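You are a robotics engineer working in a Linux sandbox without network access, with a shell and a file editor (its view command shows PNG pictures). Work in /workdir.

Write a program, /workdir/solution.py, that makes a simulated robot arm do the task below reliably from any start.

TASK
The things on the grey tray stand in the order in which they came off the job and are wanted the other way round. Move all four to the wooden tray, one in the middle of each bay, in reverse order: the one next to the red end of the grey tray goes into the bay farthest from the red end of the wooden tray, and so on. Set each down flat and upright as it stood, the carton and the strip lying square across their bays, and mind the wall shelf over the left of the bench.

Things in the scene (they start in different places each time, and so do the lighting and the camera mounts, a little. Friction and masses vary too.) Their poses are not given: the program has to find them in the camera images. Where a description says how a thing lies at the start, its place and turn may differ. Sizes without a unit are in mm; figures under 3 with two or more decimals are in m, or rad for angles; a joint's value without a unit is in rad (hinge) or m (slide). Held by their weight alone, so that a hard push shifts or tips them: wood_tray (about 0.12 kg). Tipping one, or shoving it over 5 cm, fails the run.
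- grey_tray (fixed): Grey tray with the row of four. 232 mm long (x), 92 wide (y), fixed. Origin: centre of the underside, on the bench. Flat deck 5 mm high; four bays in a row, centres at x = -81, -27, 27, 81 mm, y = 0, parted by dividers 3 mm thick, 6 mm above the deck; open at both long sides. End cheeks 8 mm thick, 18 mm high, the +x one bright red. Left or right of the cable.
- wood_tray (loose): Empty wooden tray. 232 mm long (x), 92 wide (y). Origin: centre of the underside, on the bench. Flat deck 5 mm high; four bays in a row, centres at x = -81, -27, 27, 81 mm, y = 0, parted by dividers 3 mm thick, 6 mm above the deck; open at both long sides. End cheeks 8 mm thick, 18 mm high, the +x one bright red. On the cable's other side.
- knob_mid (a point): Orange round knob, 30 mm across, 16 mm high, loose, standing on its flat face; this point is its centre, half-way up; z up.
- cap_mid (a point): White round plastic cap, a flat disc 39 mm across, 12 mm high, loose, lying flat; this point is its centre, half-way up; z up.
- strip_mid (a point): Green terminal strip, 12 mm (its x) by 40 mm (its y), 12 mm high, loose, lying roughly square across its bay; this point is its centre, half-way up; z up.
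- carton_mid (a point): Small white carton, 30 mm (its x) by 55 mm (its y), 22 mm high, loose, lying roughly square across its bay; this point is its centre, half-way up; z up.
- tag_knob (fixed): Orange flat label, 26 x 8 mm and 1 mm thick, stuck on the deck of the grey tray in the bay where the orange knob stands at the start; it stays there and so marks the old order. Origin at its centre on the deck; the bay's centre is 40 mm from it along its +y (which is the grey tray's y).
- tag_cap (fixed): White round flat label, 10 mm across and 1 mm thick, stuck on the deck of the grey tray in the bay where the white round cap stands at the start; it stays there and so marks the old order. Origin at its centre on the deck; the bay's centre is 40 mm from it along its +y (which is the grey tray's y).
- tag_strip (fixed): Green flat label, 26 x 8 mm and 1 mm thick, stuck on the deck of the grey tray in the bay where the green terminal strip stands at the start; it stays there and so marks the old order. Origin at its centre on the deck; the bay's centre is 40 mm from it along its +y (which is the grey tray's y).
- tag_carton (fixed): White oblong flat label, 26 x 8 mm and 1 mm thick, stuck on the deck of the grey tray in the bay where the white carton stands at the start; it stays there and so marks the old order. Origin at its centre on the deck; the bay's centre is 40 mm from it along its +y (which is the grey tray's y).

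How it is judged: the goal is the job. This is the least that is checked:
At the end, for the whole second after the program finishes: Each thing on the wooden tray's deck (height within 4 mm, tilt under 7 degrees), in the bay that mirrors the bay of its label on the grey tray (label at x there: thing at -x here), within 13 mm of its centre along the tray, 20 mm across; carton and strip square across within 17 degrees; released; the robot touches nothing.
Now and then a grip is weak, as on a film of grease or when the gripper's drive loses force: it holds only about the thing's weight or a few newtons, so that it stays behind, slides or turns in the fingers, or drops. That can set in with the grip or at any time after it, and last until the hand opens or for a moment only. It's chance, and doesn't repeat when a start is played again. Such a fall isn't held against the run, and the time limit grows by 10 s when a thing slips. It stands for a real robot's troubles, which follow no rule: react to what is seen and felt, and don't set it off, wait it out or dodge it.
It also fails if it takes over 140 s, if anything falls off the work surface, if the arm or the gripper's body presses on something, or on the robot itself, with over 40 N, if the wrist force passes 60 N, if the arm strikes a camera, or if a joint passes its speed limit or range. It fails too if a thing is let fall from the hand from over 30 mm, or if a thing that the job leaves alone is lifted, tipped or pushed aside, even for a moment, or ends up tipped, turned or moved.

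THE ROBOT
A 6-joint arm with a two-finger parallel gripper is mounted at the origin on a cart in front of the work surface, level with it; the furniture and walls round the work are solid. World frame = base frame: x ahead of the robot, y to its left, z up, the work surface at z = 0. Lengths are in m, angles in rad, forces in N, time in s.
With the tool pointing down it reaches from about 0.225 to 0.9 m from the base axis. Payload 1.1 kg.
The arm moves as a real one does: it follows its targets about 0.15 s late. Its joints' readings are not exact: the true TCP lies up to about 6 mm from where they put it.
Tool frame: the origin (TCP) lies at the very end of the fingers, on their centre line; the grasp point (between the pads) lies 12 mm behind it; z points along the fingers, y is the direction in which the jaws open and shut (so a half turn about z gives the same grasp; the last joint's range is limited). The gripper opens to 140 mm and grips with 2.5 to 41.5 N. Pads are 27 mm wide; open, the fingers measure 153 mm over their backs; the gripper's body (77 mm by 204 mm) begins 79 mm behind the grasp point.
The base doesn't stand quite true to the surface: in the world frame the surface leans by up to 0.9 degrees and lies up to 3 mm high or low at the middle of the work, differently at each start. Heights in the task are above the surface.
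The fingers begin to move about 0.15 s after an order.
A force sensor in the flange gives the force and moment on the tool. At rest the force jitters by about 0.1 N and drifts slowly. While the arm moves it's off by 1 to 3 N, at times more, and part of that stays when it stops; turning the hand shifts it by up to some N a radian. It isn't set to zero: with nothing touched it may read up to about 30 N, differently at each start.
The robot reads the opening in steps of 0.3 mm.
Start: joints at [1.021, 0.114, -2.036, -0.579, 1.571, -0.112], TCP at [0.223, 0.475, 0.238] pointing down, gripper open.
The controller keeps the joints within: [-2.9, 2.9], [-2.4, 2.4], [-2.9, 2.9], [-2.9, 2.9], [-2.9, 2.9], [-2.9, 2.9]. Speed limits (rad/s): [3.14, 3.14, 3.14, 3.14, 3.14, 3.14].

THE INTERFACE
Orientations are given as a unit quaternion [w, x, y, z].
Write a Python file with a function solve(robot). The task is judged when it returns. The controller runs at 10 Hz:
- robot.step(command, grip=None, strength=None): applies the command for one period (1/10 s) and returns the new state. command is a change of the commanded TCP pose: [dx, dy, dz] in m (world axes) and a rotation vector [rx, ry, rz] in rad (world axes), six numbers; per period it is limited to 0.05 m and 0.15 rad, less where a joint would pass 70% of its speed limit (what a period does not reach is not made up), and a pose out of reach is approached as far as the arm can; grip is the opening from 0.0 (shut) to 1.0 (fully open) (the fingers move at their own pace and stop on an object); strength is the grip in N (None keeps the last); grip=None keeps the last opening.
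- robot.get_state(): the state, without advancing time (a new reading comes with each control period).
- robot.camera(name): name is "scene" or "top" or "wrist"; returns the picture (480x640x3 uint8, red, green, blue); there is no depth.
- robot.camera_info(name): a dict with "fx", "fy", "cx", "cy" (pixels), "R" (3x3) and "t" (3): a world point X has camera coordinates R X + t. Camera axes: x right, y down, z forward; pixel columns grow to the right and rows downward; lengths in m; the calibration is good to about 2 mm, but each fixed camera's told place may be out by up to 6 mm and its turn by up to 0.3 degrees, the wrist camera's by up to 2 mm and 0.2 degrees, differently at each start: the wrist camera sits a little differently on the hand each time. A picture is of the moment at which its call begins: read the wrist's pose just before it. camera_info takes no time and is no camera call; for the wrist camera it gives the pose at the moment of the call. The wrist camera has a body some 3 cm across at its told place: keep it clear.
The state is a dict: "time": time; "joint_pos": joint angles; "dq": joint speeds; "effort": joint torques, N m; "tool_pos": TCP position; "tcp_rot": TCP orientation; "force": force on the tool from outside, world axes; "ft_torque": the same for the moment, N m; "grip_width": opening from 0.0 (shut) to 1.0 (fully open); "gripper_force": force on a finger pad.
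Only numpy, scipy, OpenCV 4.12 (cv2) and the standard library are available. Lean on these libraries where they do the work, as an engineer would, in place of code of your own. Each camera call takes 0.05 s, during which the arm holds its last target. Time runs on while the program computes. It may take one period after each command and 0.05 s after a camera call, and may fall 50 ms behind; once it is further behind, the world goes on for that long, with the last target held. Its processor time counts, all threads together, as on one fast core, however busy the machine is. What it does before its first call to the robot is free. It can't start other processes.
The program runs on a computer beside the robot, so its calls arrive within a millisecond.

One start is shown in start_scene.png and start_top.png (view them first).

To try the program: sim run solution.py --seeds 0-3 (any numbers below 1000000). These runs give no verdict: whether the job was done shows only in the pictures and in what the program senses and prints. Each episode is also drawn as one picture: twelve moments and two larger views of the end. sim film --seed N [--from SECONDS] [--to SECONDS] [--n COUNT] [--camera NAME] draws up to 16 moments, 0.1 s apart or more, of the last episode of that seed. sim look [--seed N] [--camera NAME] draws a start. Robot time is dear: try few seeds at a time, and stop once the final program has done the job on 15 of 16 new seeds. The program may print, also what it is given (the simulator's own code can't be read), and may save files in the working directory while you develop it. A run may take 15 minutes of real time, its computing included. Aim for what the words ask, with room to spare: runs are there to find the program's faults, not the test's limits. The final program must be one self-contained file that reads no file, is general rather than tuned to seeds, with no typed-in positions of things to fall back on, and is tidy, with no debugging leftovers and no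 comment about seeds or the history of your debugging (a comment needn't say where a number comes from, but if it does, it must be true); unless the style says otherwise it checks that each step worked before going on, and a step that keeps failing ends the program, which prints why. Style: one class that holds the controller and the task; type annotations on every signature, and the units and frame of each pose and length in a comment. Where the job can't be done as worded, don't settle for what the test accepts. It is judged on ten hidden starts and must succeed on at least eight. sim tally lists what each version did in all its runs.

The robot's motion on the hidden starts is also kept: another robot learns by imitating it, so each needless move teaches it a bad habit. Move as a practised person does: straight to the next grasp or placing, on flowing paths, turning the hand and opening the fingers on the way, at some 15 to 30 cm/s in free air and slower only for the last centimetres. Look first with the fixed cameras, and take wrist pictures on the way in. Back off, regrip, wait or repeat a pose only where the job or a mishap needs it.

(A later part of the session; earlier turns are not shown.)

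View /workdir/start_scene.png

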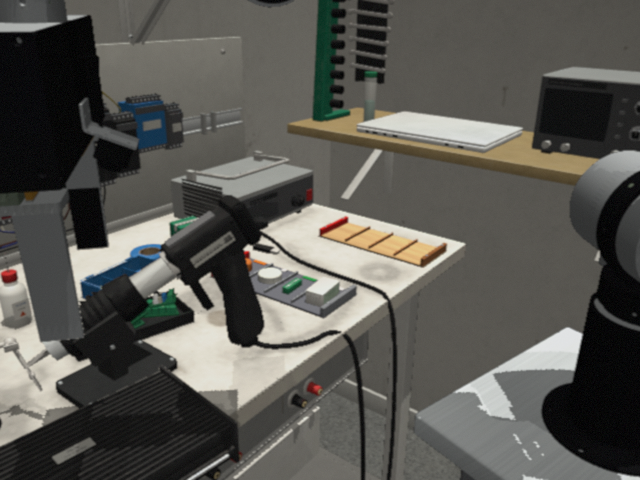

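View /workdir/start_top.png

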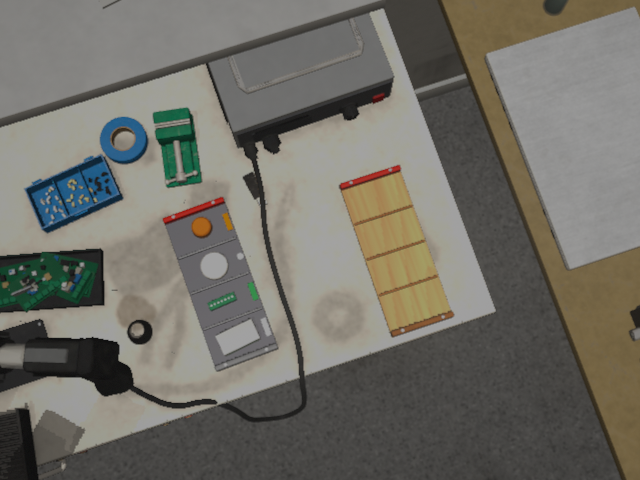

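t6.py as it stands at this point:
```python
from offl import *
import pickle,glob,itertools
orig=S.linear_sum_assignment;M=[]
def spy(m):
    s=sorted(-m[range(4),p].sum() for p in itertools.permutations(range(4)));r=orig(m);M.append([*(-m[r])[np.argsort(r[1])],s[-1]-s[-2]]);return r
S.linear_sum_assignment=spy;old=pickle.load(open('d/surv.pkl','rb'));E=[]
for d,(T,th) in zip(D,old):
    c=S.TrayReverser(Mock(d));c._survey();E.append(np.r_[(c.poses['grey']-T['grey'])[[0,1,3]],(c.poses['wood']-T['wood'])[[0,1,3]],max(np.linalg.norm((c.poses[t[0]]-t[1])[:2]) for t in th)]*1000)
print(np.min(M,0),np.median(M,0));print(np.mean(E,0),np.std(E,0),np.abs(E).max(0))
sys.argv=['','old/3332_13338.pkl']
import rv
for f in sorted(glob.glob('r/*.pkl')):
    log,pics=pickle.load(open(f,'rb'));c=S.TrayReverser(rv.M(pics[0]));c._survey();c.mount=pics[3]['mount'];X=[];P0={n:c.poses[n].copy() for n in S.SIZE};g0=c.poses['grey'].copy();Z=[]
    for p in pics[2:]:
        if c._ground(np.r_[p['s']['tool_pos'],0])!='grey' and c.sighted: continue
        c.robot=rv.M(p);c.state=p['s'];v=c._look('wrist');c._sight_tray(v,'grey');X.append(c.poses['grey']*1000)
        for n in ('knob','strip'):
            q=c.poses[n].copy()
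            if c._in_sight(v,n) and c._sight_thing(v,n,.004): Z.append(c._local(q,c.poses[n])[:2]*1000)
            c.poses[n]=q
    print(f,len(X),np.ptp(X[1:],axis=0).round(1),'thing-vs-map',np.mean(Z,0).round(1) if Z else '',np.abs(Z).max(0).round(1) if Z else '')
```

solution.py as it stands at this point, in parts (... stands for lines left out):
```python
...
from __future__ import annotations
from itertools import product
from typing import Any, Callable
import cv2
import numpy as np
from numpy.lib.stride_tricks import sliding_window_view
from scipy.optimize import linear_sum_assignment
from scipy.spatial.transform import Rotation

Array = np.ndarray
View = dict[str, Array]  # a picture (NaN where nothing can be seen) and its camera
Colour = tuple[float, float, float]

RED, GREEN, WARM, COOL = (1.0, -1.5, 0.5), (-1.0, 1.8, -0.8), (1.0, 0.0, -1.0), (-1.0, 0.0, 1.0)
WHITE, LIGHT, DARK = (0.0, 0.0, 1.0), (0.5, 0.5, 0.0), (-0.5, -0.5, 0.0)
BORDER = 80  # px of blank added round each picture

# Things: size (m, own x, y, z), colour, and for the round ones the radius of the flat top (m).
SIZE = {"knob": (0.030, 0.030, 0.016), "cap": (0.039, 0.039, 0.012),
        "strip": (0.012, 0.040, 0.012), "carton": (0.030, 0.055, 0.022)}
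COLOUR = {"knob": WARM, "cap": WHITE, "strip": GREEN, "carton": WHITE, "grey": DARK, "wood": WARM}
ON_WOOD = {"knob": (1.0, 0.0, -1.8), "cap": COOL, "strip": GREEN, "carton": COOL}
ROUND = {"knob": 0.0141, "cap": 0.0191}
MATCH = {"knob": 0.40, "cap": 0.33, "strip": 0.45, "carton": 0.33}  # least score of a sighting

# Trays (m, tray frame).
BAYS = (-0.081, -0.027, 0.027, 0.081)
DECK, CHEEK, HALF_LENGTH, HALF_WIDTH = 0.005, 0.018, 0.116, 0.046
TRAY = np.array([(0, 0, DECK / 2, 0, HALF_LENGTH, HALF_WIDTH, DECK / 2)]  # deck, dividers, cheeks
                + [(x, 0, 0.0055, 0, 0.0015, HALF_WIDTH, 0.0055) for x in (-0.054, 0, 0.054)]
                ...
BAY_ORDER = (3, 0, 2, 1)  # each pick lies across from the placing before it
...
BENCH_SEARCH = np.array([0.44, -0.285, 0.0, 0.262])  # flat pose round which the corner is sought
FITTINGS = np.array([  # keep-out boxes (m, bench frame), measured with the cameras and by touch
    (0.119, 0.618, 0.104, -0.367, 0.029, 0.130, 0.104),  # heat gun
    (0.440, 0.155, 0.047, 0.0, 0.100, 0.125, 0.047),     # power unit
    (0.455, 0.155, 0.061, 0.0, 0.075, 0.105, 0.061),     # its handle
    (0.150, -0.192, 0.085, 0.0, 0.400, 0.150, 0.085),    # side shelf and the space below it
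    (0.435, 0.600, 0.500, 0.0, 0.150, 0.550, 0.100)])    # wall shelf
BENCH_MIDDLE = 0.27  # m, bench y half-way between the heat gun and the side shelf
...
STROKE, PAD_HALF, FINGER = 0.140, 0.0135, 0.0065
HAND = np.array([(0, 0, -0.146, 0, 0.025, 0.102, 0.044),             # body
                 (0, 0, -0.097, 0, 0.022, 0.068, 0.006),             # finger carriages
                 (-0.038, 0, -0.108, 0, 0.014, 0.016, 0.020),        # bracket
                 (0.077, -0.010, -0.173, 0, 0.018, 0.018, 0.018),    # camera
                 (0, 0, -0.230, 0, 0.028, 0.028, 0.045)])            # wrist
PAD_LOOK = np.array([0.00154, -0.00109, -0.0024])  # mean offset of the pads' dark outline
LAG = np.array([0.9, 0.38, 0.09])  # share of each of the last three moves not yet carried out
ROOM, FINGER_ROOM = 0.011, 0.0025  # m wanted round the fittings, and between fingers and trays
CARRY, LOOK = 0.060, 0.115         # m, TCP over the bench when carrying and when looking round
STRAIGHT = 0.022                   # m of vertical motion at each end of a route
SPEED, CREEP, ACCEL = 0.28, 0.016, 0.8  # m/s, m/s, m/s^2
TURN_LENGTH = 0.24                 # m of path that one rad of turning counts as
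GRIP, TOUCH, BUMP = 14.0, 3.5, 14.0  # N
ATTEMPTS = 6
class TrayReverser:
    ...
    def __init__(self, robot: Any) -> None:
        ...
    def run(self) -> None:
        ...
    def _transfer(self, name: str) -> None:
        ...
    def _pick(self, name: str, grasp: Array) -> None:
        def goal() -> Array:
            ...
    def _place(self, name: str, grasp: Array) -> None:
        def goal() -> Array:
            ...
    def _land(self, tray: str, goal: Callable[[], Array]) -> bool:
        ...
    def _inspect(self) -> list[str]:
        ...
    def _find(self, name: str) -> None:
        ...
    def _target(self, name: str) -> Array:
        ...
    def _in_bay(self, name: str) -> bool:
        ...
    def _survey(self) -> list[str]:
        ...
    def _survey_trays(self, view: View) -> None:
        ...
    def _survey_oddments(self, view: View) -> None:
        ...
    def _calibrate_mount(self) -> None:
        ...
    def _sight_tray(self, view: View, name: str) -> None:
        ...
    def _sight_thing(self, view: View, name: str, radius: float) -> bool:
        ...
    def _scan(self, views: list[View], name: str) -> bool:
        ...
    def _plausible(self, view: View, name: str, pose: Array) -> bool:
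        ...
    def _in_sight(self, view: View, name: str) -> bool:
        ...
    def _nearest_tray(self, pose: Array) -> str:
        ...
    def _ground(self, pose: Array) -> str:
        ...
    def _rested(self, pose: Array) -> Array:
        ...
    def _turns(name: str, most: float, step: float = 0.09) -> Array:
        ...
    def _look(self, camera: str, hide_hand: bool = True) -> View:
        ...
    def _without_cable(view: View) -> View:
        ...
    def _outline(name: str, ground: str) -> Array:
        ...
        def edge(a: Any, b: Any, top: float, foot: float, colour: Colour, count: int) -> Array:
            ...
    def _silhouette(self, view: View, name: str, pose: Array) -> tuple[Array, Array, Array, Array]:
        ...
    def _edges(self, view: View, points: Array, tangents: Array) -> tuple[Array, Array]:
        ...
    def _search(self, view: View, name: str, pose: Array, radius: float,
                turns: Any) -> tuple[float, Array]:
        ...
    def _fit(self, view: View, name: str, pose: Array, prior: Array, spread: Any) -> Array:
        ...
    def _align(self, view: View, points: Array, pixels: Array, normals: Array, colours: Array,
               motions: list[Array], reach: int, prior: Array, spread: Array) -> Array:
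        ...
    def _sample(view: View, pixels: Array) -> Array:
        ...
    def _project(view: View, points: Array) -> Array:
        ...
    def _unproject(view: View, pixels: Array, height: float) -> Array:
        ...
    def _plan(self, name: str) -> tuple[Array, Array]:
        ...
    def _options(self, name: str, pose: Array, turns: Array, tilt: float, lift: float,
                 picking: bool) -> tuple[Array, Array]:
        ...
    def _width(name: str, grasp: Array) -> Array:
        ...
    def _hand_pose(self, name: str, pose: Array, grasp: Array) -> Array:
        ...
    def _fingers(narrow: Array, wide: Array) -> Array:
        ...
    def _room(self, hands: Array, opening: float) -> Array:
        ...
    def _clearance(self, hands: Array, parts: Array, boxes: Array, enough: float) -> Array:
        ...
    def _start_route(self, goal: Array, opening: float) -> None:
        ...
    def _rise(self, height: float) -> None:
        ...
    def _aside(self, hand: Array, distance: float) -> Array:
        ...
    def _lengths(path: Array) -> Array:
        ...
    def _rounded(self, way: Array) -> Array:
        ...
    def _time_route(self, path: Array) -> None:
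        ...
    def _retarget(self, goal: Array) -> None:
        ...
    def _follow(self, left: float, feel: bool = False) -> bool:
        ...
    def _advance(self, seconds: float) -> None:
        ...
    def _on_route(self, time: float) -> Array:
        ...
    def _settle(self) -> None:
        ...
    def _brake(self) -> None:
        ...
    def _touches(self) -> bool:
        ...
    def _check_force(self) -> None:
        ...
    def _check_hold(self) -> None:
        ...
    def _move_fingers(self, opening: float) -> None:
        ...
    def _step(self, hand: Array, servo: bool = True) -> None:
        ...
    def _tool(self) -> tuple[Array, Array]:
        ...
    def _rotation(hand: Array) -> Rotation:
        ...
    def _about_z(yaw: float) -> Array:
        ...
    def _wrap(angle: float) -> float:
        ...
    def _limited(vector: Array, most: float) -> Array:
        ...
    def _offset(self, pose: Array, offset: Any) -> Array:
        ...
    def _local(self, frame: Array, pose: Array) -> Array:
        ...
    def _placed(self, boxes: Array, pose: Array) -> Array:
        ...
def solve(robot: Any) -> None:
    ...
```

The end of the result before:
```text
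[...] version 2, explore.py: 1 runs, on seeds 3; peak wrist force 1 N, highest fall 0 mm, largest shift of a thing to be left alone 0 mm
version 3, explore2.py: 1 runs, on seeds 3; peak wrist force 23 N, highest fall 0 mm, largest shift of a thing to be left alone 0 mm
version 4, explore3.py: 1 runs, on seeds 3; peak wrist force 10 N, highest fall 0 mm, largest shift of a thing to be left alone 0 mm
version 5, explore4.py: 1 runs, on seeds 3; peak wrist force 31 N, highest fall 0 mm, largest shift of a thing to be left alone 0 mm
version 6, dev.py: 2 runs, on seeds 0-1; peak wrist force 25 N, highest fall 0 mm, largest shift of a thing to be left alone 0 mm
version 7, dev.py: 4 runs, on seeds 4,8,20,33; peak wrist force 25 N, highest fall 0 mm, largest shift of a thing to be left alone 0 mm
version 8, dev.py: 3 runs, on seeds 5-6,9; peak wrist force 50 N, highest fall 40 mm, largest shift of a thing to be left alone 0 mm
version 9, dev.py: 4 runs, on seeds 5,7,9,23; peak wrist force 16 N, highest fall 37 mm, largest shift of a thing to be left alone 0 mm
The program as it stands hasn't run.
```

```bash
cd /workdir && sed -n 276,610p solution.py
```

```bash
cd /workdir && cat offl.py; cat rv.py; cat ed.py; cat hook1.txt; cat prof.py
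```

View /workdir/start_top.png

```text
            u, v = self._project(view, np.array(deck)).round().astype(int).T
            trays.append((np.mean(log[v, u] @ WARM), pose))
        if len(trays) != 2:
            raise RuntimeError(f"{len(trays)} trays are seen instead of two")
        for name, (_, pose) in zip(("grey", "wood"), sorted(trays, key=lambda t: t[0])):
            self.poses[name] = self._fit(view, name, pose, pose, (0.01, 0.01, 1e-5, 0.1))

    def _survey_oddments(self, view: View) -> None:
        """Box in the small dark items that lie on the bench, so that the fingers miss them."""
        bright = np.nan_to_num(view["image"].max(2))
        dark = cv2.morphologyEx(np.uint8(bright < 0.46 * np.percentile(bright, 90)), cv2.MORPH_OPEN,
                                np.ones((3, 3)))
        bench, boxes = self.poses["bench"], []
        for contour in cv2.findContours(dark, cv2.RETR_LIST, cv2.CHAIN_APPROX_SIMPLE)[0]:
            points = self._unproject(view, contour[:, 0], 0.01)[:, :2]
            centre, (a, b), angle = cv2.minAreaRect(np.float32(points))
            pose = np.r_[centre, 0.017, 0]
            if 0.012 < min(a, b) and max(a, b) < 0.06 and self._ground(pose) == "bench":
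                half = np.array([a, b]) / 2 + 0.002
                half[half > 1.5 * half.min()] += 0.01  # an oblong item may have a bright end
                boxes.append([*self._local(bench, pose), np.radians(angle) - bench[3], *half, 0.017])
        self.oddments = np.reshape(boxes, (-1, 7))

    def _calibrate_mount(self) -> None:
        """Correct the wrist camera's place from where it sees the black pads of the open hand."""
        view = self._look("wrist", hide_hand=False)
        position, rotation = self._tool()
        points, tangents = [], []
        for side in (-1, 1):
            corners = np.array([(x * 0.01333, side * STROKE / 2, z) for x, z in
                                ((1, -0.055), (1, 0), (-1, 0), (-1, -0.055))]) + PAD_LOOK
            for a, b in zip(corners, corners[1:]):
                points += list(a + np.outer(np.linspace(0.12, 0.88, 12), b - a))
                tangents += [(b - a) * side] * 12
        shift = np.zeros(3)  # m, tool frame
        for reach in (7, 4, 2):
            world = (np.array(points) + shift) @ rotation.T + position
            pixels, normals = self._edges(view, world, np.array(tangents) @ rotation.T)
            shift += self._align(view, world, pixels, normals, np.tile(DARK, (len(world), 1)),
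                                 list(rotation.T), reach, -shift, np.full(3, 0.002))
        self.mount = -np.clip(shift, -0.003, 0.003)

    def _sight_tray(self, view: View, name: str) -> None:
        """Refine a tray's pose, and with it the things on it; at first, the whole map."""
        view = self._without_cable(view)
        old, known = self.poses[name], name in self.sighted
        score, pose = self._search(view, name, old, 0.007 if known else 0.02, (0.0, -0.02, 0.02))
        if score < 0.2:
            return
        spread = (0.002, 0.002, 0.0015, 0.01) if known else (0.01, 0.01, 0.003, 0.02)
        pose = self._fit(view, name, pose, old, spread)
        for key, other in list(self.poses.items()):
            if key in SIZE and self._ground(other) == name:
                self.poses[key] = self._offset(pose, self._local(old, other))
                self.poses[key][3] += other[3] - old[3]
            elif not self.sighted:
                self.poses[key] = other + np.r_[(pose - old)[:3], 0]
        self.poses[name] = pose
        self.sighted.add(name)

    def _sight_thing(self, view: View, name: str, radius: float) -> bool:
        """Refine a thing's pose if it is seen within radius (m) of where it is expected."""
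        score, pose = self._search(view, name, self._rested(self.poses[name]), radius,
                                   self._turns(name, 0.27))
        if score < MATCH[name] or not self._plausible(view, name, pose):
            return False
        pose = self._rested(pose)
        self.poses[name] = self._fit(view, name, pose, pose, (0.01, 0.01, 1e-5, 0.2))
        return True

    def _scan(self, views: list[View], name: str) -> bool:
        """Search the last view round a lost thing, at any turn; an earlier view must agree.

        Shadows and flat marks can pass for a white thing in one view, but they move in another.
        """
        view, last = views[-1], self.poses[name]
        small = dict(view, image=cv2.resize(view["image"], None, fx=0.5, fy=0.5),
                     focal=view["focal"] / 2, centre=view["centre"] / 2 - 0.25)
        spots = [self._rested(last + (x, y, 0, 0))
                 for x, y in product(np.arange(-0.08, 0.09, 0.04), repeat=2)]
        rough = [self._search(small, name, spot, 0.023, self._turns(name, np.pi / 2, 0.17))
                 for spot in spots]
        rough = sorted((f for f in rough if self._plausible(view, name, f[1])), key=lambda f: -f[0])
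        agreed = []
        for _, pose in rough[:8]:
            score, pose = self._search(view, name, self._rested(pose), 0.006,
                                       self._turns(name, 0.09, 0.045))
            second = max(self._search(other, name, pose, 0.002, (0.0,))[0] for other in views[:-1])
            if min(score, second) > MATCH[name] and self._plausible(view, name, pose):
                agreed.append((score + second, pose))
        if agreed:
            pose = self._rested(max(agreed, key=lambda f: f[0])[1])
            self.poses[name] = self._fit(view, name, pose, pose, (0.01, 0.01, 1e-5, 0.2))
        return bool(agreed)

    def _plausible(self, view: View, name: str, pose: Array) -> bool:
        """Whether the thing's top would have its colour at a flat pose that no other takes up."""
        if any(np.linalg.norm((self.poses[o] - pose)[:2]) < 0.018 for o in SIZE if o != name):
            return False
        inside = self.outlines[name, "bench"][:, :3] * (0.75, 0.75, 1)
        pixels = self._project(view, inside @ self._about_z(pose[3]).T + pose[:3])
        colours = self._sample(view, pixels[None])[0]
        colours = colours[np.isfinite(colours[:, 0])]
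        if len(colours) < len(inside) / 2:
            return False
        colours /= colours.max(1, keepdims=True)
        if COLOUR[name] == WHITE:
            return bool(np.mean(colours.min(1) > 0.68) > 0.6)
        return bool(np.mean(colours @ COLOUR[name] > (0.5 if name == "knob" else 0.3)) > 0.5)

    def _in_sight(self, view: View, name: str) -> bool:
        """Whether most of the outline of the thing's expected place is in the picture."""
        pixels = self._silhouette(view, name, self.poses[name])[1]
        return bool(np.isfinite(self._sample(view, pixels[None])).mean() > 0.8)

    def _nearest_tray(self, pose: Array) -> str:
        return min(("grey", "wood"), key=lambda tray: abs(self._local(self.poses[tray], pose)[1]))

    def _ground(self, pose: Array) -> str:
        """What lies under a pose: one of the trays, or the bench."""
        tray = self._nearest_tray(pose)
        x, y, _ = self._local(self.poses[tray], pose)
        return tray if abs(x) < HALF_LENGTH and abs(y) < HALF_WIDTH else "bench"

    def _rested(self, pose: Array) -> Array:
        """The flat pose at the height of the deck or the bench under it."""
        height = self.poses[self._nearest_tray(pose)][2] + DECK * (self._ground(pose) != "bench")
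        return np.r_[pose[:2], height, pose[3]]

    @staticmethod
    def _turns(name: str, most: float, step: float = 0.09) -> Array:
        count = 0 if name in ROUND else round(most / step)
        return np.arange(-count, count + 1) * step

    # ---------------------------------------------------------------- matching outlines

    def _look(self, camera: str, hide_hand: bool = True) -> View:
        position, rotation = self._tool()
        info = self.robot.camera_info(camera)
        image = cv2.GaussianBlur(np.float32(self.robot.camera(camera)) + 5, (0, 0), 0.6)
        axes = np.array(info["R"])
        view = {"image": np.pad(image, ((BORDER,), (BORDER,), (0,)), constant_values=np.nan),
                "axes": axes, "eye": -axes.T @ info["t"],
                "focal": np.array([info["fx"], info["fy"]]),
                "centre": np.array([info["cx"], info["cy"]]) + BORDER}
        if camera == "wrist" and hide_hand:
            view["eye"] += rotation @ self.mount
            half = self.state["grip_width"] * STROKE / 2
            parts = [[(x, side * (half + y), z) for x in (-0.015, 0.015) for y, z in
                      ((-0.001, 0.001), (0.007, 0.001), (-0.001, -0.092), (0.016, -0.092))]
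                     for side in (-1, 1)]
            parts.append(list(product((-0.025, 0.017), (-0.102, 0.102), (-0.13, -0.091))))
            for part in parts:  # m, tool frame
                pixels = self._project(view, np.array(part) @ rotation.T + position)
                cv2.fillConvexPoly(view["image"], cv2.convexHull(np.int32(pixels)), (np.nan,) * 3)
        return view

    @staticmethod
    def _without_cable(view: View) -> View:
        """Blank out thin dark lines, which could pass for the edge of a tray."""
        image = view["image"].copy()
        bright = np.nan_to_num(np.maximum(image[..., 0], image[..., 1]))
        size = int(0.010 * view["focal"][0] / view["eye"][2]) | 1
        around = cv2.morphologyEx(bright, cv2.MORPH_CLOSE, np.ones((size, size)))
        image[cv2.dilate(np.uint8(bright < 0.55 * around), np.ones((3, 3))) > 0] = np.nan
        return dict(view, image=image)

    @staticmethod
    def _outline(name: str, ground: str) -> Array:
        """The outline of the bench, of a tray, or of a thing as it shows on that ground."""
        def edge(a: Any, b: Any, top: float, foot: float, colour: Colour, count: int) -> Array:
            """Rows for the edge from a to b (m, own x and y), the inside on its left."""
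            run = np.subtract(b, a)
            tx, ty = run / np.linalg.norm(run)
            return np.c_[a + np.outer((np.arange(count) + 0.5) / count, run),
                         np.tile([top, ty, -tx, 0, foot, *colour], (count, 1))]

        if name == "bench":
            return np.vstack([edge((0, 0), (0.3, 0), 0, 0, LIGHT, 30),
                              edge((0, 0.42), (0, 0), 0, 0, LIGHT, 40)])
        if name in SIZE:
            x, y, top = SIZE[name]
            if name in ROUND:
                angles = np.linspace(0, 2 * np.pi, 61)
                corners = np.c_[np.cos(angles), np.sin(angles)] * ROUND[name]
            else:
                corners = np.array([(1, -1), (1, 1), (-1, 1), (-1, -1), (1, -1)]) * (x / 2, y / 2)
            colour = ON_WOOD[name] if ground == "wood" else COLOUR[name]
            rows = np.vstack([edge(a, b, top, 0.0, colour, min(round(np.linalg.norm(b - a) / 0.0016), 16))
                              for a, b in zip(corners, corners[1:])])
            if colour == WHITE and ground == "bench":
                rows[:, 6] = top  # white on white: only the walls are darker
            elif colour != COOL:
                rows[::2, 6] = top  # a wall shows its upper or its lower edge, as the light falls
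            return rows
        x, y, colour = HALF_LENGTH, HALF_WIDTH, COLOUR[name]
        foot = 0.0 if name == "grey" else DECK  # dark walls extend only the dark tray's outline
        rows = [edge((-0.105, -y), (0.105, -y), DECK, foot, colour, 40),
                edge((0.105, y), (-0.105, y), DECK, foot, colour, 40),
                edge((x, -0.042), (x, 0.042), CHEEK, np.nan, RED, 24),
                edge((0.108, 0.042), (0.108, -0.042), CHEEK, np.nan, RED, 24),
                edge((0.109, -y), (0.115, -y), CHEEK, CHEEK, RED, 3),
                edge((0.115, y), (0.109, y), CHEEK, CHEEK, RED, 3)]
        if name == "wood":  # the grey tray's plain cheek can be as light as the bench
            rows.append(edge((-x, 0.042), (-x, -0.042), CHEEK, CHEEK, colour, 18))
        return np.vstack(rows)

    def _silhouette(self, view: View, name: str, pose: Array) -> tuple[Array, Array, Array, Array]:
        """An outline at a flat pose: world points, pixels, outward image normals and colours."""
        outline = self.outlines[name, self._ground(pose) if name in SIZE else "bench"]
        turn = self._about_z(pose[3])
        points, normals = outline[:, :3] @ turn.T + pose[:3], outline[:, 3:6] @ turn.T
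        sight = view["eye"] - points
        facing = (sight * normals).sum(1) > 0.03 * sight[:, 2]
        points[facing, 2] = pose[2] + outline[facing, 6]
        used = np.isfinite(points[:, 2])
        pixels, outward = self._edges(view, points[used], np.cross((0, 0, 1), normals[used]))
        return points[used], pixels, outward, np.float32(outline[used, 7:])

    def _edges(self, view: View, points: Array, tangents: Array) -> tuple[Array, Array]:
        pixels = self._project(view, points)
        du, dv = (self._project(view, points + 1e-3 * tangents) - pixels).T
        return pixels, np.c_[-dv, du] / np.hypot(du, dv)[:, None]

    def _search(self, view: View, name: str, pose: Array, radius: float,
                turns: Any) -> tuple[float, Array]:
        """Best score (0 to 1) and flat pose of an outline, slid up to radius (m) and turned."""
        scale = view["focal"][0] / np.linalg.norm(view["eye"] - pose[:3])  # px/m
        reach = min(int(radius * scale) + 1, BORDER // 2 - 2)
        windows = sliding_window_view(view["image"], (2 * reach + 1,) * 2, axis=(0, 1))
        limit = np.array(windows.shape[1::-1]) - 1
        best = (-1.0, pose)
        for turn in turns:
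            trial = pose + (0, 0, 0, turn)
            points, pixels, normals, colours = self._silhouette(view, name, trial)
            corners = [np.round(pixels + s * normals).astype(int) - reach for s in (-1.3, 1.3)]
            kept = np.all([(c >= 0) & (c <= limit) for c in corners], axis=(0, 2))
            inner, outer = (windows[c[kept, 1], c[kept, 0]] for c in corners)
            step = (np.einsum("ncij,nc->nij", inner - outer, colours[kept])
                    / np.maximum(inner[:, 1], outer[:, 1]))
            seen = np.maximum(np.isfinite(step).sum(0), 0.7 * len(points))
            scores = np.nansum(step / (np.abs(step) + 0.12), axis=0) / seen
            row, column = np.unravel_index(scores.argmax(), scores.shape)
            if scores[row, column] > best[0]:
                middle = points.mean(0, keepdims=True)
                pixel = self._project(view, middle) + (column - reach, row - reach)
                trial[:3] += (self._unproject(view, pixel, middle[0, 2]) - middle)[0]
                best = (float(scores[row, column]), trial)
        return best

    def _fit(self, view: View, name: str, pose: Array, prior: Array, spread: Any) -> Array:
        """Flat pose that lays an outline on the picture's edges, held to prior within spread."""
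        for reach in (4, 3, 2):
            points, pixels, normals, colours = self._silhouette(view, name, pose)
            motions = [*np.eye(3), np.cross((0, 0, 1), points - pose[:3]) * (name not in ROUND)]
            pose = pose + self._align(view, points, pixels, normals, colours, motions, reach,
                                      prior - pose, np.array(spread))
        return pose

    def _align(self, view: View, points: Array, pixels: Array, normals: Array, colours: Array,
               motions: list[Array], reach: int, prior: Array, spread: Array) -> Array:
        """How much of each motion takes the points onto the edges found within reach (px)."""
        along = np.arange(-reach - 1, reach + 1.25, 0.5)
        samples = self._sample(view, pixels[:, None] + along[:, None] * normals[:, None])
        profile = np.einsum("nsc,nc->ns", samples, colours)
        drop = np.nan_to_num(profile[:, :-4] - profile[:, 4:])
        peak = np.clip(drop.argmax(1), 1, drop.shape[1] - 2)
        a, b, c = (drop[np.arange(len(peak)), peak + k] for k in (-1, 0, 1))
        good = np.isfinite(profile).all(1) & (peak == drop.argmax(1)) & (b > 3)
        miss = (along[peak + 2] + 0.25 * (a - c) / np.minimum(a - 2 * b + c, -1e-6))[good]
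        slope = np.stack([((self._project(view, points + 1e-4 * m) - pixels) * normals).sum(1)
                          for m in motions], axis=1)[good] / 1e-4
        amounts, weights = np.zeros(len(motions)), np.ones(len(miss))
        for _ in range(5):
            amounts = np.linalg.solve(slope.T * weights @ slope + np.diag(spread ** -2.0),
                                      slope.T * weights @ miss + prior / spread ** 2)
            weights = (1 + ((miss - slope @ amounts) / (0.35 * reach)) ** 2) ** -2.0
        return amounts

    @staticmethod
    def _sample(view: View, pixels: Array) -> Array:
        return cv2.remap(view["image"], np.float32(pixels), None, cv2.INTER_LINEAR,
                         borderMode=cv2.BORDER_REPLICATE)

    @staticmethod
    def _project(view: View, points: Array) -> Array:
        local = (points - view["eye"]) @ view["axes"].T
        return local[:, :2] / np.maximum(local[:, 2:], 1e-3) * view["focal"] + view["centre"]

    @staticmethod
    def _unproject(view: View, pixels: Array, height: float) -> Array:
        """World points at the given z (m) that are seen at the pixels."""
        rays = np.c_[(pixels - view["centre"]) / view["focal"], np.ones(len(pixels))] @ view["axes"]
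        return view["eye"] + rays * (height - view["eye"][2]) / rays[:, 2:]

    # ---------------------------------------------------------------- choosing grasps

    def _plan(self, name: str) -> tuple[Array, Array]:
        """The plainest pair of grasps, for picking and for placing, that has room at both ends.

        The thing keeps its place in the fingers, so both share the tilt and the lift, and for
        an oblong thing the pair of faces held.
        """
        source, target = self.poses[name], self._target(name)
        source[3] = target[3] + self._wrap(source[3] - target[3])
        if name in ROUND:
            source[3] = self.poses[self._nearest_tray(source)][3]
            turn_sets = [np.linspace(-np.pi / 2, np.pi / 2, 17)]
        else:
            turn_sets = [np.array([0.0]), np.array([-np.pi / 2, np.pi / 2])]
        depth = SIZE[name][2]
        lifts = (0.005, 0.009, 0.015) if depth > 0.02 else (0.0035, 0.008)
        families = [(np.abs(turns).min() + 2 * abs(tilt) + 0.025 * (lift > lifts[0]) / (depth - lift),
                     turns, tilt, lift)
                    for turns in turn_sets for lift in lifts
                    for tilt in (0.0, 0.18, -0.18, 0.35, -0.35, -0.52)]
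        best = (np.inf, None, None)
        for base, turns, tilt, lift in sorted(families, key=lambda f: f[0]):
            if base >= best[0]:
                break
            picks, pick_costs = self._options(name, source, turns, tilt, lift, picking=True)
            places, place_costs = self._options(name, target, turns, tilt, lift, picking=False)
            pick_yaws, place_yaws = source[3] + picks[:, :1], target[3] + places[:, 0]
            costs = (base + pick_costs[:, None] + place_costs + 0.3 * np.abs(pick_yaws - place_yaws)
                     + 0.1 * np.abs(pick_yaws - self.hand[3]))
            i, j = np.unravel_index(costs.argmin(), costs.shape)
            if costs[i, j] < best[0]:
                best = (costs[i, j], picks[i], places[j])
        return best[1], best[2]

    def _options(self, name: str, pose: Array, turns: Array, tilt: float, lift: float,
                 picking: bool) -> tuple[Array, Array]:
        """For each turn, the cheapest grasp of a thing at a flat pose, and its cost."""
        shifts = (0.0, 0.005, -0.005) + ((0.010, -0.010) if picking else ())
        grasps = np.array(list(product(turns, [tilt], (0.0, 0.06, -0.06), [lift], shifts,
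```

```text
import os;os.environ['OMP_NUM_THREADS']='1'
import numpy as np,time,sys
from u import D
import solution as S
np.set_printoptions(precision=3,suppress=True,linewidth=200)
class Mock:
    def __init__(s,d): s.d=d
    def get_state(s): return s.d['s']
    def camera_info(s,c): return s.d[c][0]
    def camera(s,c): return s.d[c][1]
def show(c,quiet=False):
    out=[]
    for n in c.todo:
        t=time.time();a,b=c._plan(n);dt=time.time()-t;txt=''
        for g,pose in ((a,c.poses[n]),(b,c._target(n))):
            h=c._hand_pose(n,pose,g);op=c._width(n,g)+2*g[5]
            fr=c._clearance(h[None],c._fingers(np.array([op]),np.array([op])),c._placed(S.TRAY,c.poses[c._nearest_tray(pose)]),.01)[0]
            try:
                t=time.time();c._start_route(h,op);rr=c._room(c.route,op).min();tt=c.times[-1];t=time.time()-t
            except RuntimeError: rr=-1;tt=0;t=0
            c.hand=h;out.append((c._room(h[None],op)[0],fr,rr,dt,t))
            txt+=f" | {np.degrees(g[:3]).round()} {g[3:]*1000} room {out[-1][0]*1000:.0f} f {fr*1000:.1f} route {rr*1000:.0f} {tt:.1f}s"
        c.poses[n]=c._target(n)
        if (np.abs(a[[0,1,2,4]]).sum()+np.abs(b[[0,1,2,4]]).sum()>0 and not quiet) or min(o[2] for o in out[-2:])<.008 or min(o[1] for o in out[-2:])<.002: print('   ',n,c.bay[n],txt,round(dt,2))
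    return out
if __name__=='__main__':
  A=[]
  for k,d in enumerate(D):
    c=S.TrayReverser(Mock(d));t=time.time();c.todo=c._survey();c._calibrate_mount();print(k,c.todo,c.mount*1000,round(time.time()-t,2))
    A+=show(c)
  A=np.array(A);print(A.min(0),A.max(0),np.median(A,0))
import pickle,sys,cv2,numpy as np
import solution as S
from scipy.spatial.transform import Rotation as Ro
np.set_printoptions(precision=1,suppress=True,linewidth=200)
log,pics=pickle.load(open(sys.argv[1],'rb'))
class M:
    def __init__(s,p): s.p=p
    def get_state(s): return s.p['s']
    def camera_info(s,c): return s.p['i']
    def camera(s,c): return s.p['im']
def ctl(p):
    c=S.TrayReverser(M(p));c.mount=p['mount'];c.poses={k:v.copy() for k,v in p['poses'].items()};c.sighted={"grey","wood"};return c
if __name__=='__main__':
  ims=[];t0=float(sys.argv[2]) if len(sys.argv)>2 else 0
  for p in pics[2:]:
    c=ctl(p);v=c._look(p['n']);im=p['im'][:,:,::-1].copy()
    print(round(p['s']['time'],2),p['held'],(p['s']['tool_pos']*1000),'grey',p['poses']['grey']*1000,'wood',p['poses']['wood']*1000)
    if p['s']['time']<t0: continue
    im[np.isnan(v['image'][80:-80,80:-80,0]),0]=120
    for n in S.COLOUR:
        if n==p['held']: continue
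        for q in c._silhouette(v,n,c.poses[n])[1]-80:
            if abs(q).max()<2000: cv2.circle(im,tuple(np.round(q).astype(int)),1,(255,0,255),-1)
    cv2.putText(im,f"{p['s']['time']:.1f}",(5,25),0,.8,(0,0,255),2);ims.append(im[:440,80:560])
  ims=(ims+[ims[0]*0]*20)[:20]
  cv2.imwrite('pics/o.png',np.vstack([np.hstack(ims[k:k+5]) for k in range(0,20,5)]))
class Ed:
    def __enter__(s): s.s=open('solution.py').read(); return s
    def __exit__(s,t,*a):
        if t is None: open('solution.py','w').write(s.s)
    def rep(s,a,b):
        assert s.s.count(a)==1,(s.s.count(a),a); s.s=s.s.replace(a,b)
    def span(s,a,b,new):
        i=s.s.index(a);j=s.s.index(b,i);s.s=s.s[:i]+new+s.s[j:]


def _HOOK(r,grip,strength):
    c=r.c; d=r.__dict__.setdefault('d',dict(done=set(),n=0,rng=np.random.default_rng(int(abs(c.poses['wood'][0])*1e6)),at=None))
    if d['n']>0: d['n']-=1; return (c.held_width+.003)/STROKE,strength
    if c.held and c.held not in d['done']:
        if d['at'] is None: d['at']=d['rng'].uniform(.15,.6)
        if 1-np.interp(c.clock,c.times,c.left)/c.left[0]>d['at']-.1:
            print(f"    DROP {c.held} at {d['at']:.2f} t={c.state['time']:.1f}");d['done'].add(c.held);d['at']=None;d['n']=1; return (c.held_width+.003)/STROKE,strength
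    return grip,strength
from rv import *
t=np.array([l['time'] for l in log]);X=np.array([l['tool_pos'] for l in log]);F=np.array([l['force']-l['ff'] for l in log])
im=np.full((900,1900,3),255,'u1');sx=1880/t[-1]
def pl(t,y,y0,k,c): cv2.polylines(im,[np.c_[t*sx,y0-y*k].astype('i4')],False,c,1);cv2.line(im,(0,y0),(1900,y0),(200,200,200))
pl(t[1:],np.linalg.norm(np.diff(X,axis=0),axis=1)/np.diff(t),300,800,(0,0,0));pl(t,X[:,2],550,1000,(255,0,0));pl(t,np.array([l['grip_width'] for l in log]),550,140,(0,150,0))
pl(t,F[:,2],800,10,(0,0,255));pl(t,np.linalg.norm(F[:,:2],axis=1),800,10,(0,150,0));pl(t,np.array([l['gripper_force'] for l in log]),890,3,(150,0,150))
for k in range(int(t[-1])+1): cv2.putText(im,str(k),(int(k*sx),320),0,.5,(0,0,0))
cv2.imwrite('pics/p.png',im)
for a,b in zip(log,log[1:]):
    if b['held'] and not a['held']: print(a['time'],(a['tool_pos']-a['end'][:3])*1000,a['trim']*1000,a['grip_width']*140,a['force']-a['ff'])
```

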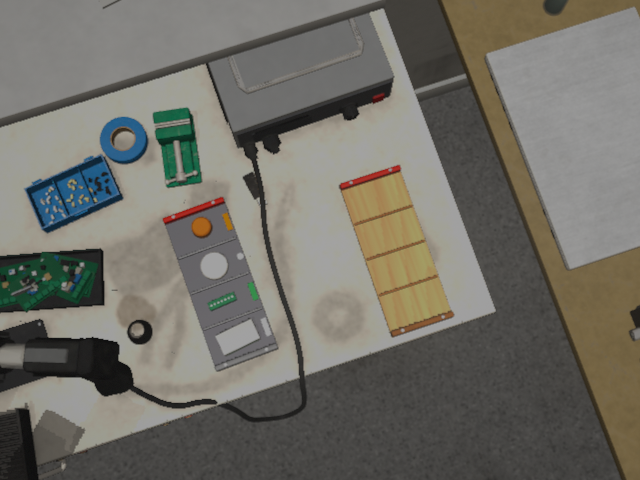

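```bash
cd /workdir && cat > t7.py <<'E'
from offl import *
import pickle,cv2
old=pickle.load(open('d/surv.pkl','rb'));R=[]
for k,(d,(T,th)) in enumerate(zip(D,old)):
    c=S.TrayReverser(Mock(d));c._survey();v=c._look('top')
    for t in th:
        n=t[0];e=c._local(c.poses[n],np.array(t[1]))[:2]*1000
        R.append((np.linalg.norm(e),k,n,e,c,v,np.array(t[1]),d))
R.sort(key=lambda r:-r[0]);ims=[]
for n in S.SIZE: 
    e=np.array([r[3] for r in R if r[2]==n]);print(n,e.mean(0),e.std(0),np.abs(e).max(0))
for _,k,n,e,c,v,o,d in R[:8]:
    print(k,n,e,np.degrees(c._wrap(o[3]-c.poses[n][3])))
    p=(c._project(v,c.poses[n][None,:3])[0]-80).astype(int)
    im=cv2.resize(d['top'][1][p[1]-40:p[1]+40,p[0]-40:p[0]+40,::-1],None,fx=5,fy=5,interpolation=cv2.INTER_CUBIC)
    for pose,col in ((c.poses[n],(255,0,255)),(o,(0,200,0))):
        for q in (c._silhouette(v,n,pose)[1]-80-p+40+.5)*5: cv2.circle(im,tuple(q.astype(int)),1,col,-1)
    ims.append(im)
cv2.imwrite('pics/o.png',np.vstack([np.hstack(ims[:4]),np.hstack(ims[4:])]))
E
python3 t7.py
```

View /workdir/pics/o.png

```text
knob [0.019 0.005] [0.709 1.119] [1.377 1.675]
cap [0.143 0.018] [0.474 0.582] [1.141 1.248]
strip [-0.086  0.06 ] [0.065 0.155] [0.232 0.338]
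carton [-1.273 -0.045] [2.335 0.203] [8.002 0.653]
0 carton [-8.002  0.01 ] -0.8650716065687591
24 carton [-7.037 -0.589] 0.6257958311570021
15 carton [-6.651  0.39 ] -4.877481148003527
34 carton [-4.825  0.038] 0.2891691812861884
8 carton [-4.78   0.036] -0.5720562980557231
35 carton [-4.456 -0.622] 1.0589867157025574
16 carton [-4.376 -0.123] -1.1755337975457638
9 carton [-2.266  0.121] 5.718193213717911
```

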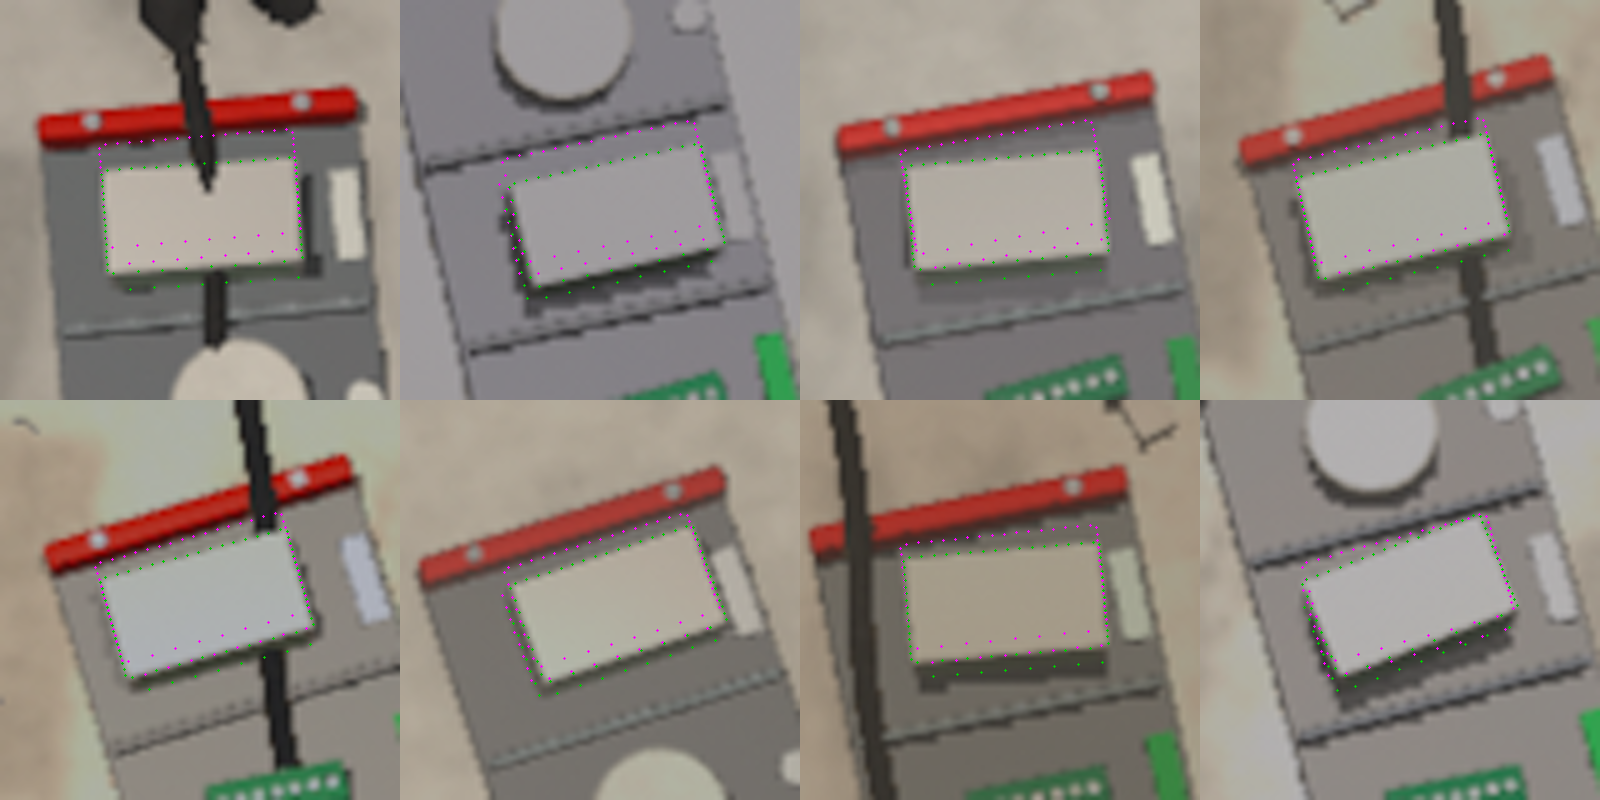

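```bash
cd /workdir && cat > t8.py <<'E'
from offl import *
import pickle,cv2,itertools
old=pickle.load(open('d/surv.pkl','rb'))
orig=S.linear_sum_assignment;M=[]
def spy(m):
    s=sorted(-m[range(4),p].sum() for p in itertools.permutations(range(4)));r=orig(m);M.append([*(-m[r])[np.argsort(r[1])],s[-1]-s[-2]]);return r
S.linear_sum_assignment=spy
for col,top in (((0,0,1),1),((1,0,0),0),((1,0,0),1),((.7,.3,0),1),((.5,.5,0),1)):
  R=[];M.clear()
  for k,(d,(T,th)) in enumerate(zip(D,old)):
    c=S.TrayReverser(Mock(d))
    for n in S.SIZE:
        o=c.outlines[n,'grey']
        if n in('cap','carton'):
            o[:,7:]=col
            if top:o[:,6]=o[:,2]
    c._survey()
    for t in th:
        n=t[0];R.append((n,np.r_[c._local(c.poses[n],np.array(t[1]))[:2]*1000,np.degrees(c._wrap(t[1][3]-c.poses[n][3]))]))
  print(col,top,np.min(M,0))
  for n in ('cap','carton'): 
    e=np.array([r[1] for r in R if r[0]==n]);print('  ',n,e.mean(0),e.std(0),np.abs(e).max(0))
E
python3 t8.py
```

```text
(0, 0, 1) 1 [0.83  0.523 0.787 0.646 0.359]
   cap [ 0.204  0.045 -0.006] [0.405 0.574 0.09 ] [0.973 1.214 0.235]
   carton [-0.014 -0.02  -0.01 ] [0.052 0.053 0.112] [0.207 0.196 0.321]
(1, 0, 0) 0 [0.83  0.576 0.787 0.518 0.362]
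   cap [ 0.094  0.085 -0.006] [0.437 0.63  0.09 ] [0.991 1.3   0.235]
   carton [-0.398 -0.044  0.118] [1.382 0.177 1.004] [7.02  0.635 5.648]
(1, 0, 0) 1 [0.83  0.566 0.787 0.656 0.397]
   cap [ 0.215  0.077 -0.006] [0.403 0.599 0.09 ] [0.972 1.214 0.235]
   carton [-0.009 -0.023 -0.032] [0.056 0.065 0.125] [0.195 0.204 0.393]
(0.7, 0.3, 0) 1 [0.83  0.562 0.787 0.661 0.389]
   cap [ 0.214  0.073 -0.006] [0.403 0.595 0.09 ] [0.972 1.218 0.235]
   carton [-0.014 -0.023 -0.017] [0.06  0.064 0.119] [0.25  0.207 0.343]
(0.5, 0.5, 0) 1 [0.83  0.559 0.787 0.66  0.386]
   cap [ 0.214  0.071 -0.006] [0.403 0.594 0.09 ] [0.97  1.226 0.235]
   carton [-0.02  -0.023 -0.021] [0.068 0.062 0.134] [0.31  0.206 0.418]
```

```bash
cd /workdir && python3 - <<'E'
from ed import Ed
with Ed() as e:
    e.rep('''View = dict[str, Array]  # a picture (NaN where nothing can be seen) and its camera''','''View = dict[str, Any]  # a picture (NaN where nothing can be seen) and its camera''')
    e.rep('''                "axes": axes, "eye": -axes.T @ info["t"],
''','''                "camera": camera, "axes": axes, "eye": -axes.T @ info["t"],
''')
    e.rep('''        points[facing, 2] = pose[2] + outline[facing, 6]
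''','''        if name not in SIZE or view["camera"] != "top":  # from overhead a thing's walls are dark
            points[facing, 2] = pose[2] + outline[facing, 6]
''')
E
python3 t7.py | head -4; python3 t6.py; cat t3.py
```

```text
knob [-0.001  0.023] [0.726 1.139] [1.528 1.607]
cap [0.204 0.045] [0.405 0.574] [0.973 1.214]
strip [-0.008  0.006] [0.023 0.041] [0.061 0.099]
carton [-0.014 -0.02 ] [0.052 0.053] [0.207 0.196]
[0.846 0.523 0.788 0.646 0.359] [0.897 0.728 0.836 0.728 0.616]
[-0.113 -0.02   0.112 -1.641 -0.334 -0.08   1.34 ] [0.739 0.223 1.572 1.077 0.282 3.224 0.177] [ 1.873  0.654  4.093  3.58   1.183 11.044  1.609]
r/2956_13610.pkl 7 [2.5 1.9 4.  7.6] thing-vs-map [ 0.7 -0.5] [1.5 1.8]
r/2963_13581.pkl 7 [0.7 1.  0.5 1.8] thing-vs-map [0.  0.2] [0.1 0.5]
r/3018_13518.pkl 11 [1.  1.3 1.8 5.2] thing-vs-map [-0.3  1.1] [1.  2.8]
r/3072_13579.pkl 6 [0.3 0.8 1.3 5.3] thing-vs-map [0.2 0.1] [0.4 0.3]
r/3113_13289.pkl 10 [0.5 0.5 0.7 3. ] thing-vs-map [0.1 0.1] [2.4 1.3]
r/3138_13551.pkl 5 [0.6 0.5 0.6 3.3] thing-vs-map [1.1 0.1] [1.2 0.3]
r/3182_13648.pkl 7 [0.8 0.5 0.6 1.5] thing-vs-map [-0.   0.2] [0.2 0.4]
r/3199_13396.pkl 4 [0.1 0.5 0.6 1.5] thing-vs-map [ 0.6 -0.1] [0.6 0.1]
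r/3332_13338.pkl 9 [0.4 0.4 0.6 1.1] thing-vs-map [0.2 1.4] [0.6 2.2]
r/3359_13349.pkl 5 [0.2 0.5 1.2 3.5] thing-vs-map [ 0.1 -0.2] [0.6 0.7]
r/3359_13565.pkl 4 [0.2 1.4 0.4 5.1] thing-vs-map [-0.6 -1.1] [0.6 1.1]
import os;os.environ['OMP_NUM_THREADS']='1'
import sys,glob,pickle,collections
files=sorted(glob.glob('r/*.pkl'));sys.argv=['',files[0]]
from rv import *
from multiprocessing import Pool
def work(f):
    cv2.setNumThreads(1)
    log,pics=pickle.load(open(f,'rb'));out=[];rng=np.random.default_rng(0)
    for k,p in enumerate(pics[2:]):
        c=ctl(p);v=c._look('wrist');slow=np.abs(p['s']['dq']).max()<.15
        if p['held']: continue
        for n in S.SIZE:
            true=c.poses[n].copy()
            if c._in_sight(v,n):
                sc,q=c._search(v,n,c._rested(true),.012,c._turns(n,.27));out.append(('seen',f,p['s']['time'],n,c._ground(true),sc,c._plausible(v,n,q),np.linalg.norm((q-true)[:2])*1000,slow))
            elif slow and p['s']['tool_pos'][2]>.05 or (k%6==0 and p['s']['tool_pos'][2]>.05):
                c.poses[n]=np.r_[p['s']['tool_pos']+(.03,0,0),true[3]]
                if c._scan([ctl(o)._look('wrist') for o in [o for o in pics[2:] if .035<np.linalg.norm((o['s']['tool_pos']-p['s']['tool_pos'])[:2])<.13 and not o['held'] and np.abs(o['poses'][n]-true).max()<.01][:2] or [pics[1]]]+[v],n):
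                    d=np.linalg.norm((c.poses[n]-true)[:2])*1000
                    if d>12: out.append(('false',f,p['s']['time'],n,c._ground(c.poses[n]),c._search(v,n,c.poses[n],.003,[0])[0],True,d,slow))
                else: out.append(('none',f,0,n,'',0,0,0,0))
                c.poses[n]=true
    return out
R=sum(Pool(4).map(work,[f for f in files if '2963' not in f and '3072' not in f]),[])
G=collections.defaultdict(list)
for r in R: G[r[0],r[3],r[4]].append(r)
np.set_printoptions(precision=2)
for k,v in sorted(G.items()):
    sc=np.array([r[5] for r in v]);print(k,len(v),np.percentile(sc,[0,10,50,100]),'implaus',sum(not r[6] for r in v),'off>4',sum(r[7]>4 for r in v))
for r in R:
    if r[0]=='false' or (r[0]=='seen' and r[8] and (not r[6] or r[5]<S.MATCH[r[3]]+.05 or r[7]>4)): print(r[0],r[1],round(r[2],1),r[3],r[4],round(r[5],2),r[6],round(r[7],1))
```

```bash
cd /workdir && python3 t3.py > /tmp/a.txt; cp solution.py /tmp/s0.py; python3 - <<'E'
from ed import Ed
with Ed() as e:
    e.rep('''COLOUR = {"knob": WARM, "cap": WHITE, "strip": GREEN, "carton": WHITE, "grey": DARK, "wood": WARM}
ON_WOOD = {"knob": (1.0, 0.0, -1.8), "cap": COOL, "strip": GREEN, "carton": COOL}
ROUND = {"knob": 0.0141, "cap": 0.0191}
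''','''ROUND = {"knob": 0.0141, "cap": 0.0191}  # m, radius of the flat top
COLOUR = {"knob": WARM, "cap": WHITE, "strip": GREEN, "carton": WHITE, "grey": DARK, "wood": WARM}
ON_TRAY = {("knob", "wood"): (1.0, 0.0, -1.8),  # where other weights part a thing from the deck
           ("cap", "wood"): COOL, ("carton", "wood"): COOL,
           ("cap", "grey"): LIGHT, ("carton", "grey"): LIGHT}
''')
    e.rep('''# Things: size (m, own x, y, z), colour, and for the round ones the radius of the flat top (m).''','''# Things: size (m, own x, y, z) and look.''')
    e.rep('''RED, GREEN, WARM, COOL =''','''# Weights of red, green and blue that bring out a colour.
RED, GREEN, WARM, COOL =''')
    e.rep('''colour = ON_WOOD[name] if ground == "wood" else COLOUR[name]''','''colour = ON_TRAY.get((name, ground), COLOUR[name])''')
    e.rep('''            if colour == WHITE and ground == "bench":''','''            if colour == WHITE:''')
    e.rep('''# white on white: only the walls are darker''','''# on the white bench only the walls are darker''')
E
python3 t3.py > /tmp/b.txt; cat /tmp/a.txt; echo; cat /tmp/b.txt
```

```text
('false', 'carton', 'bench') 3 [0.36 0.37 0.4  0.42] implaus 0 off>4 3
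('false', 'carton', 'grey') 1 [0.35 0.35 0.35 0.35] implaus 0 off>4 1
('none', 'cap', '') 25 [0. 0. 0. 0.] implaus 25 off>4 0
('none', 'carton', '') 28 [0. 0. 0. 0.] implaus 28 off>4 0
('none', 'knob', '') 27 [0. 0. 0. 0.] implaus 27 off>4 0
('none', 'strip', '') 25 [0. 0. 0. 0.] implaus 25 off>4 0
('seen', 'cap', 'bench') 6 [0.16 0.16 0.57 0.65] implaus 0 off>4 2
('seen', 'cap', 'grey') 41 [0.34 0.41 0.57 0.75] implaus 0 off>4 1
('seen', 'cap', 'wood') 33 [0.38 0.5  0.61 0.7 ] implaus 0 off>4 0
('seen', 'carton', 'bench') 1 [0.26 0.26 0.26 0.26] implaus 0 off>4 1
('seen', 'carton', 'grey') 37 [0.32 0.39 0.5  0.77] implaus 0 off>4 7
('seen', 'carton', 'wood') 27 [0.45 0.52 0.67 0.73] implaus 0 off>4 3
('seen', 'knob', 'bench') 3 [0.03 0.17 0.69 0.72] implaus 1 off>4 1
('seen', 'knob', 'grey') 46 [0.69 0.72 0.77 0.83] implaus 0 off>4 0
('seen', 'knob', 'wood') 33 [0.58 0.62 0.68 0.82] implaus 0 off>4 0
('seen', 'strip', 'bench') 5 [0.11 0.31 0.63 0.71] implaus 1 off>4 1
('seen', 'strip', 'grey') 35 [0.56 0.62 0.72 0.81] implaus 0 off>4 1
('seen', 'strip', 'wood') 29 [0.58 0.61 0.66 0.79] implaus 0 off>4 0
seen r/2956_13610.pkl 5.3 cap bench 0.17 True 4.1
false r/2956_13610.pkl 5.3 carton bench 0.36 True 202.9
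seen r/2956_13610.pkl 17.0 carton bench 0.26 True 8.3
seen r/2956_13610.pkl 28.3 knob bench 0.03 False 10.5
false r/2956_13610.pkl 39.5 carton grey 0.35 True 204.1
seen r/3018_13518.pkl 6.3 carton wood 0.7 True 4.0
false r/3113_13289.pkl 3.1 carton bench 0.42 True 211.6
seen r/3113_13289.pkl 5.8 strip bench 0.11 False 10.0
seen r/3113_13289.pkl 15.8 cap bench 0.16 True 9.7
seen r/3113_13289.pkl 15.8 carton grey 0.5 True 5.6
seen r/3113_13289.pkl 16.7 carton grey 0.5 True 9.3
seen r/3359_13349.pkl 18.4 carton wood 0.45 True 9.2
false r/3359_13565.pkl 2.7 carton bench 0.4 True 157.7
seen r/3359_13565.pkl 19.3 carton wood 0.49 True 4.6

('false', 'carton', 'bench') 3 [0.36 0.37 0.4  0.42] implaus 0 off>4 3
('false', 'carton', 'grey') 1 [0.39 0.39 0.39 0.39] implaus 0 off>4 1
('none', 'cap', '') 24 [0. 0. 0. 0.] implaus 24 off>4 0
('none', 'carton', '') 28 [0. 0. 0. 0.] implaus 28 off>4 0
('none', 'knob', '') 27 [0. 0. 0. 0.] implaus 27 off>4 0
('none', 'strip', '') 25 [0. 0. 0. 0.] implaus 25 off>4 0
('seen', 'cap', 'bench') 6 [0.16 0.16 0.57 0.65] implaus 0 off>4 2
('seen', 'cap', 'grey') 41 [0.35 0.43 0.61 0.76] implaus 0 off>4 1
('seen', 'cap', 'wood') 33 [0.38 0.5  0.61 0.7 ] implaus 0 off>4 0
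('seen', 'carton', 'bench') 1 [0.26 0.26 0.26 0.26] implaus 0 off>4 1
('seen', 'carton', 'grey') 37 [0.37 0.4  0.51 0.77] implaus 0 off>4 8
('seen', 'carton', 'wood') 27 [0.45 0.52 0.67 0.73] implaus 0 off>4 3
('seen', 'knob', 'bench') 3 [0.03 0.17 0.69 0.72] implaus 1 off>4 1
('seen', 'knob', 'grey') 46 [0.69 0.72 0.77 0.83] implaus 0 off>4 0
('seen', 'knob', 'wood') 33 [0.58 0.62 0.68 0.82] implaus 0 off>4 0
('seen', 'strip', 'bench') 5 [0.11 0.31 0.63 0.71] implaus 1 off>4 1
('seen', 'strip', 'grey') 35 [0.56 0.62 0.72 0.81] implaus 0 off>4 1
('seen', 'strip', 'wood') 29 [0.58 0.61 0.66 0.79] implaus 0 off>4 0
seen r/2956_13610.pkl 5.3 cap bench 0.17 True 4.1
false r/2956_13610.pkl 5.3 carton bench 0.36 True 202.9
seen r/2956_13610.pkl 17.0 carton bench 0.26 True 8.3
seen r/2956_13610.pkl 28.3 knob bench 0.03 False 10.5
seen r/3018_13518.pkl 6.3 carton wood 0.7 True 4.0
false r/3113_13289.pkl 3.1 carton bench 0.42 True 211.6
seen r/3113_13289.pkl 5.8 strip bench 0.11 False 10.0
seen r/3113_13289.pkl 15.8 cap bench 0.16 True 9.7
seen r/3113_13289.pkl 15.8 carton grey 0.51 True 5.4
seen r/3113_13289.pkl 16.7 carton grey 0.51 True 9.3
false r/3138_13551.pkl 8.6 carton grey 0.39 True 281.9
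seen r/3359_13349.pkl 18.4 carton wood 0.45 True 9.2
false r/3359_13565.pkl 2.7 carton bench 0.4 True 157.7
seen r/3359_13565.pkl 19.3 carton wood 0.49 True 4.6
```

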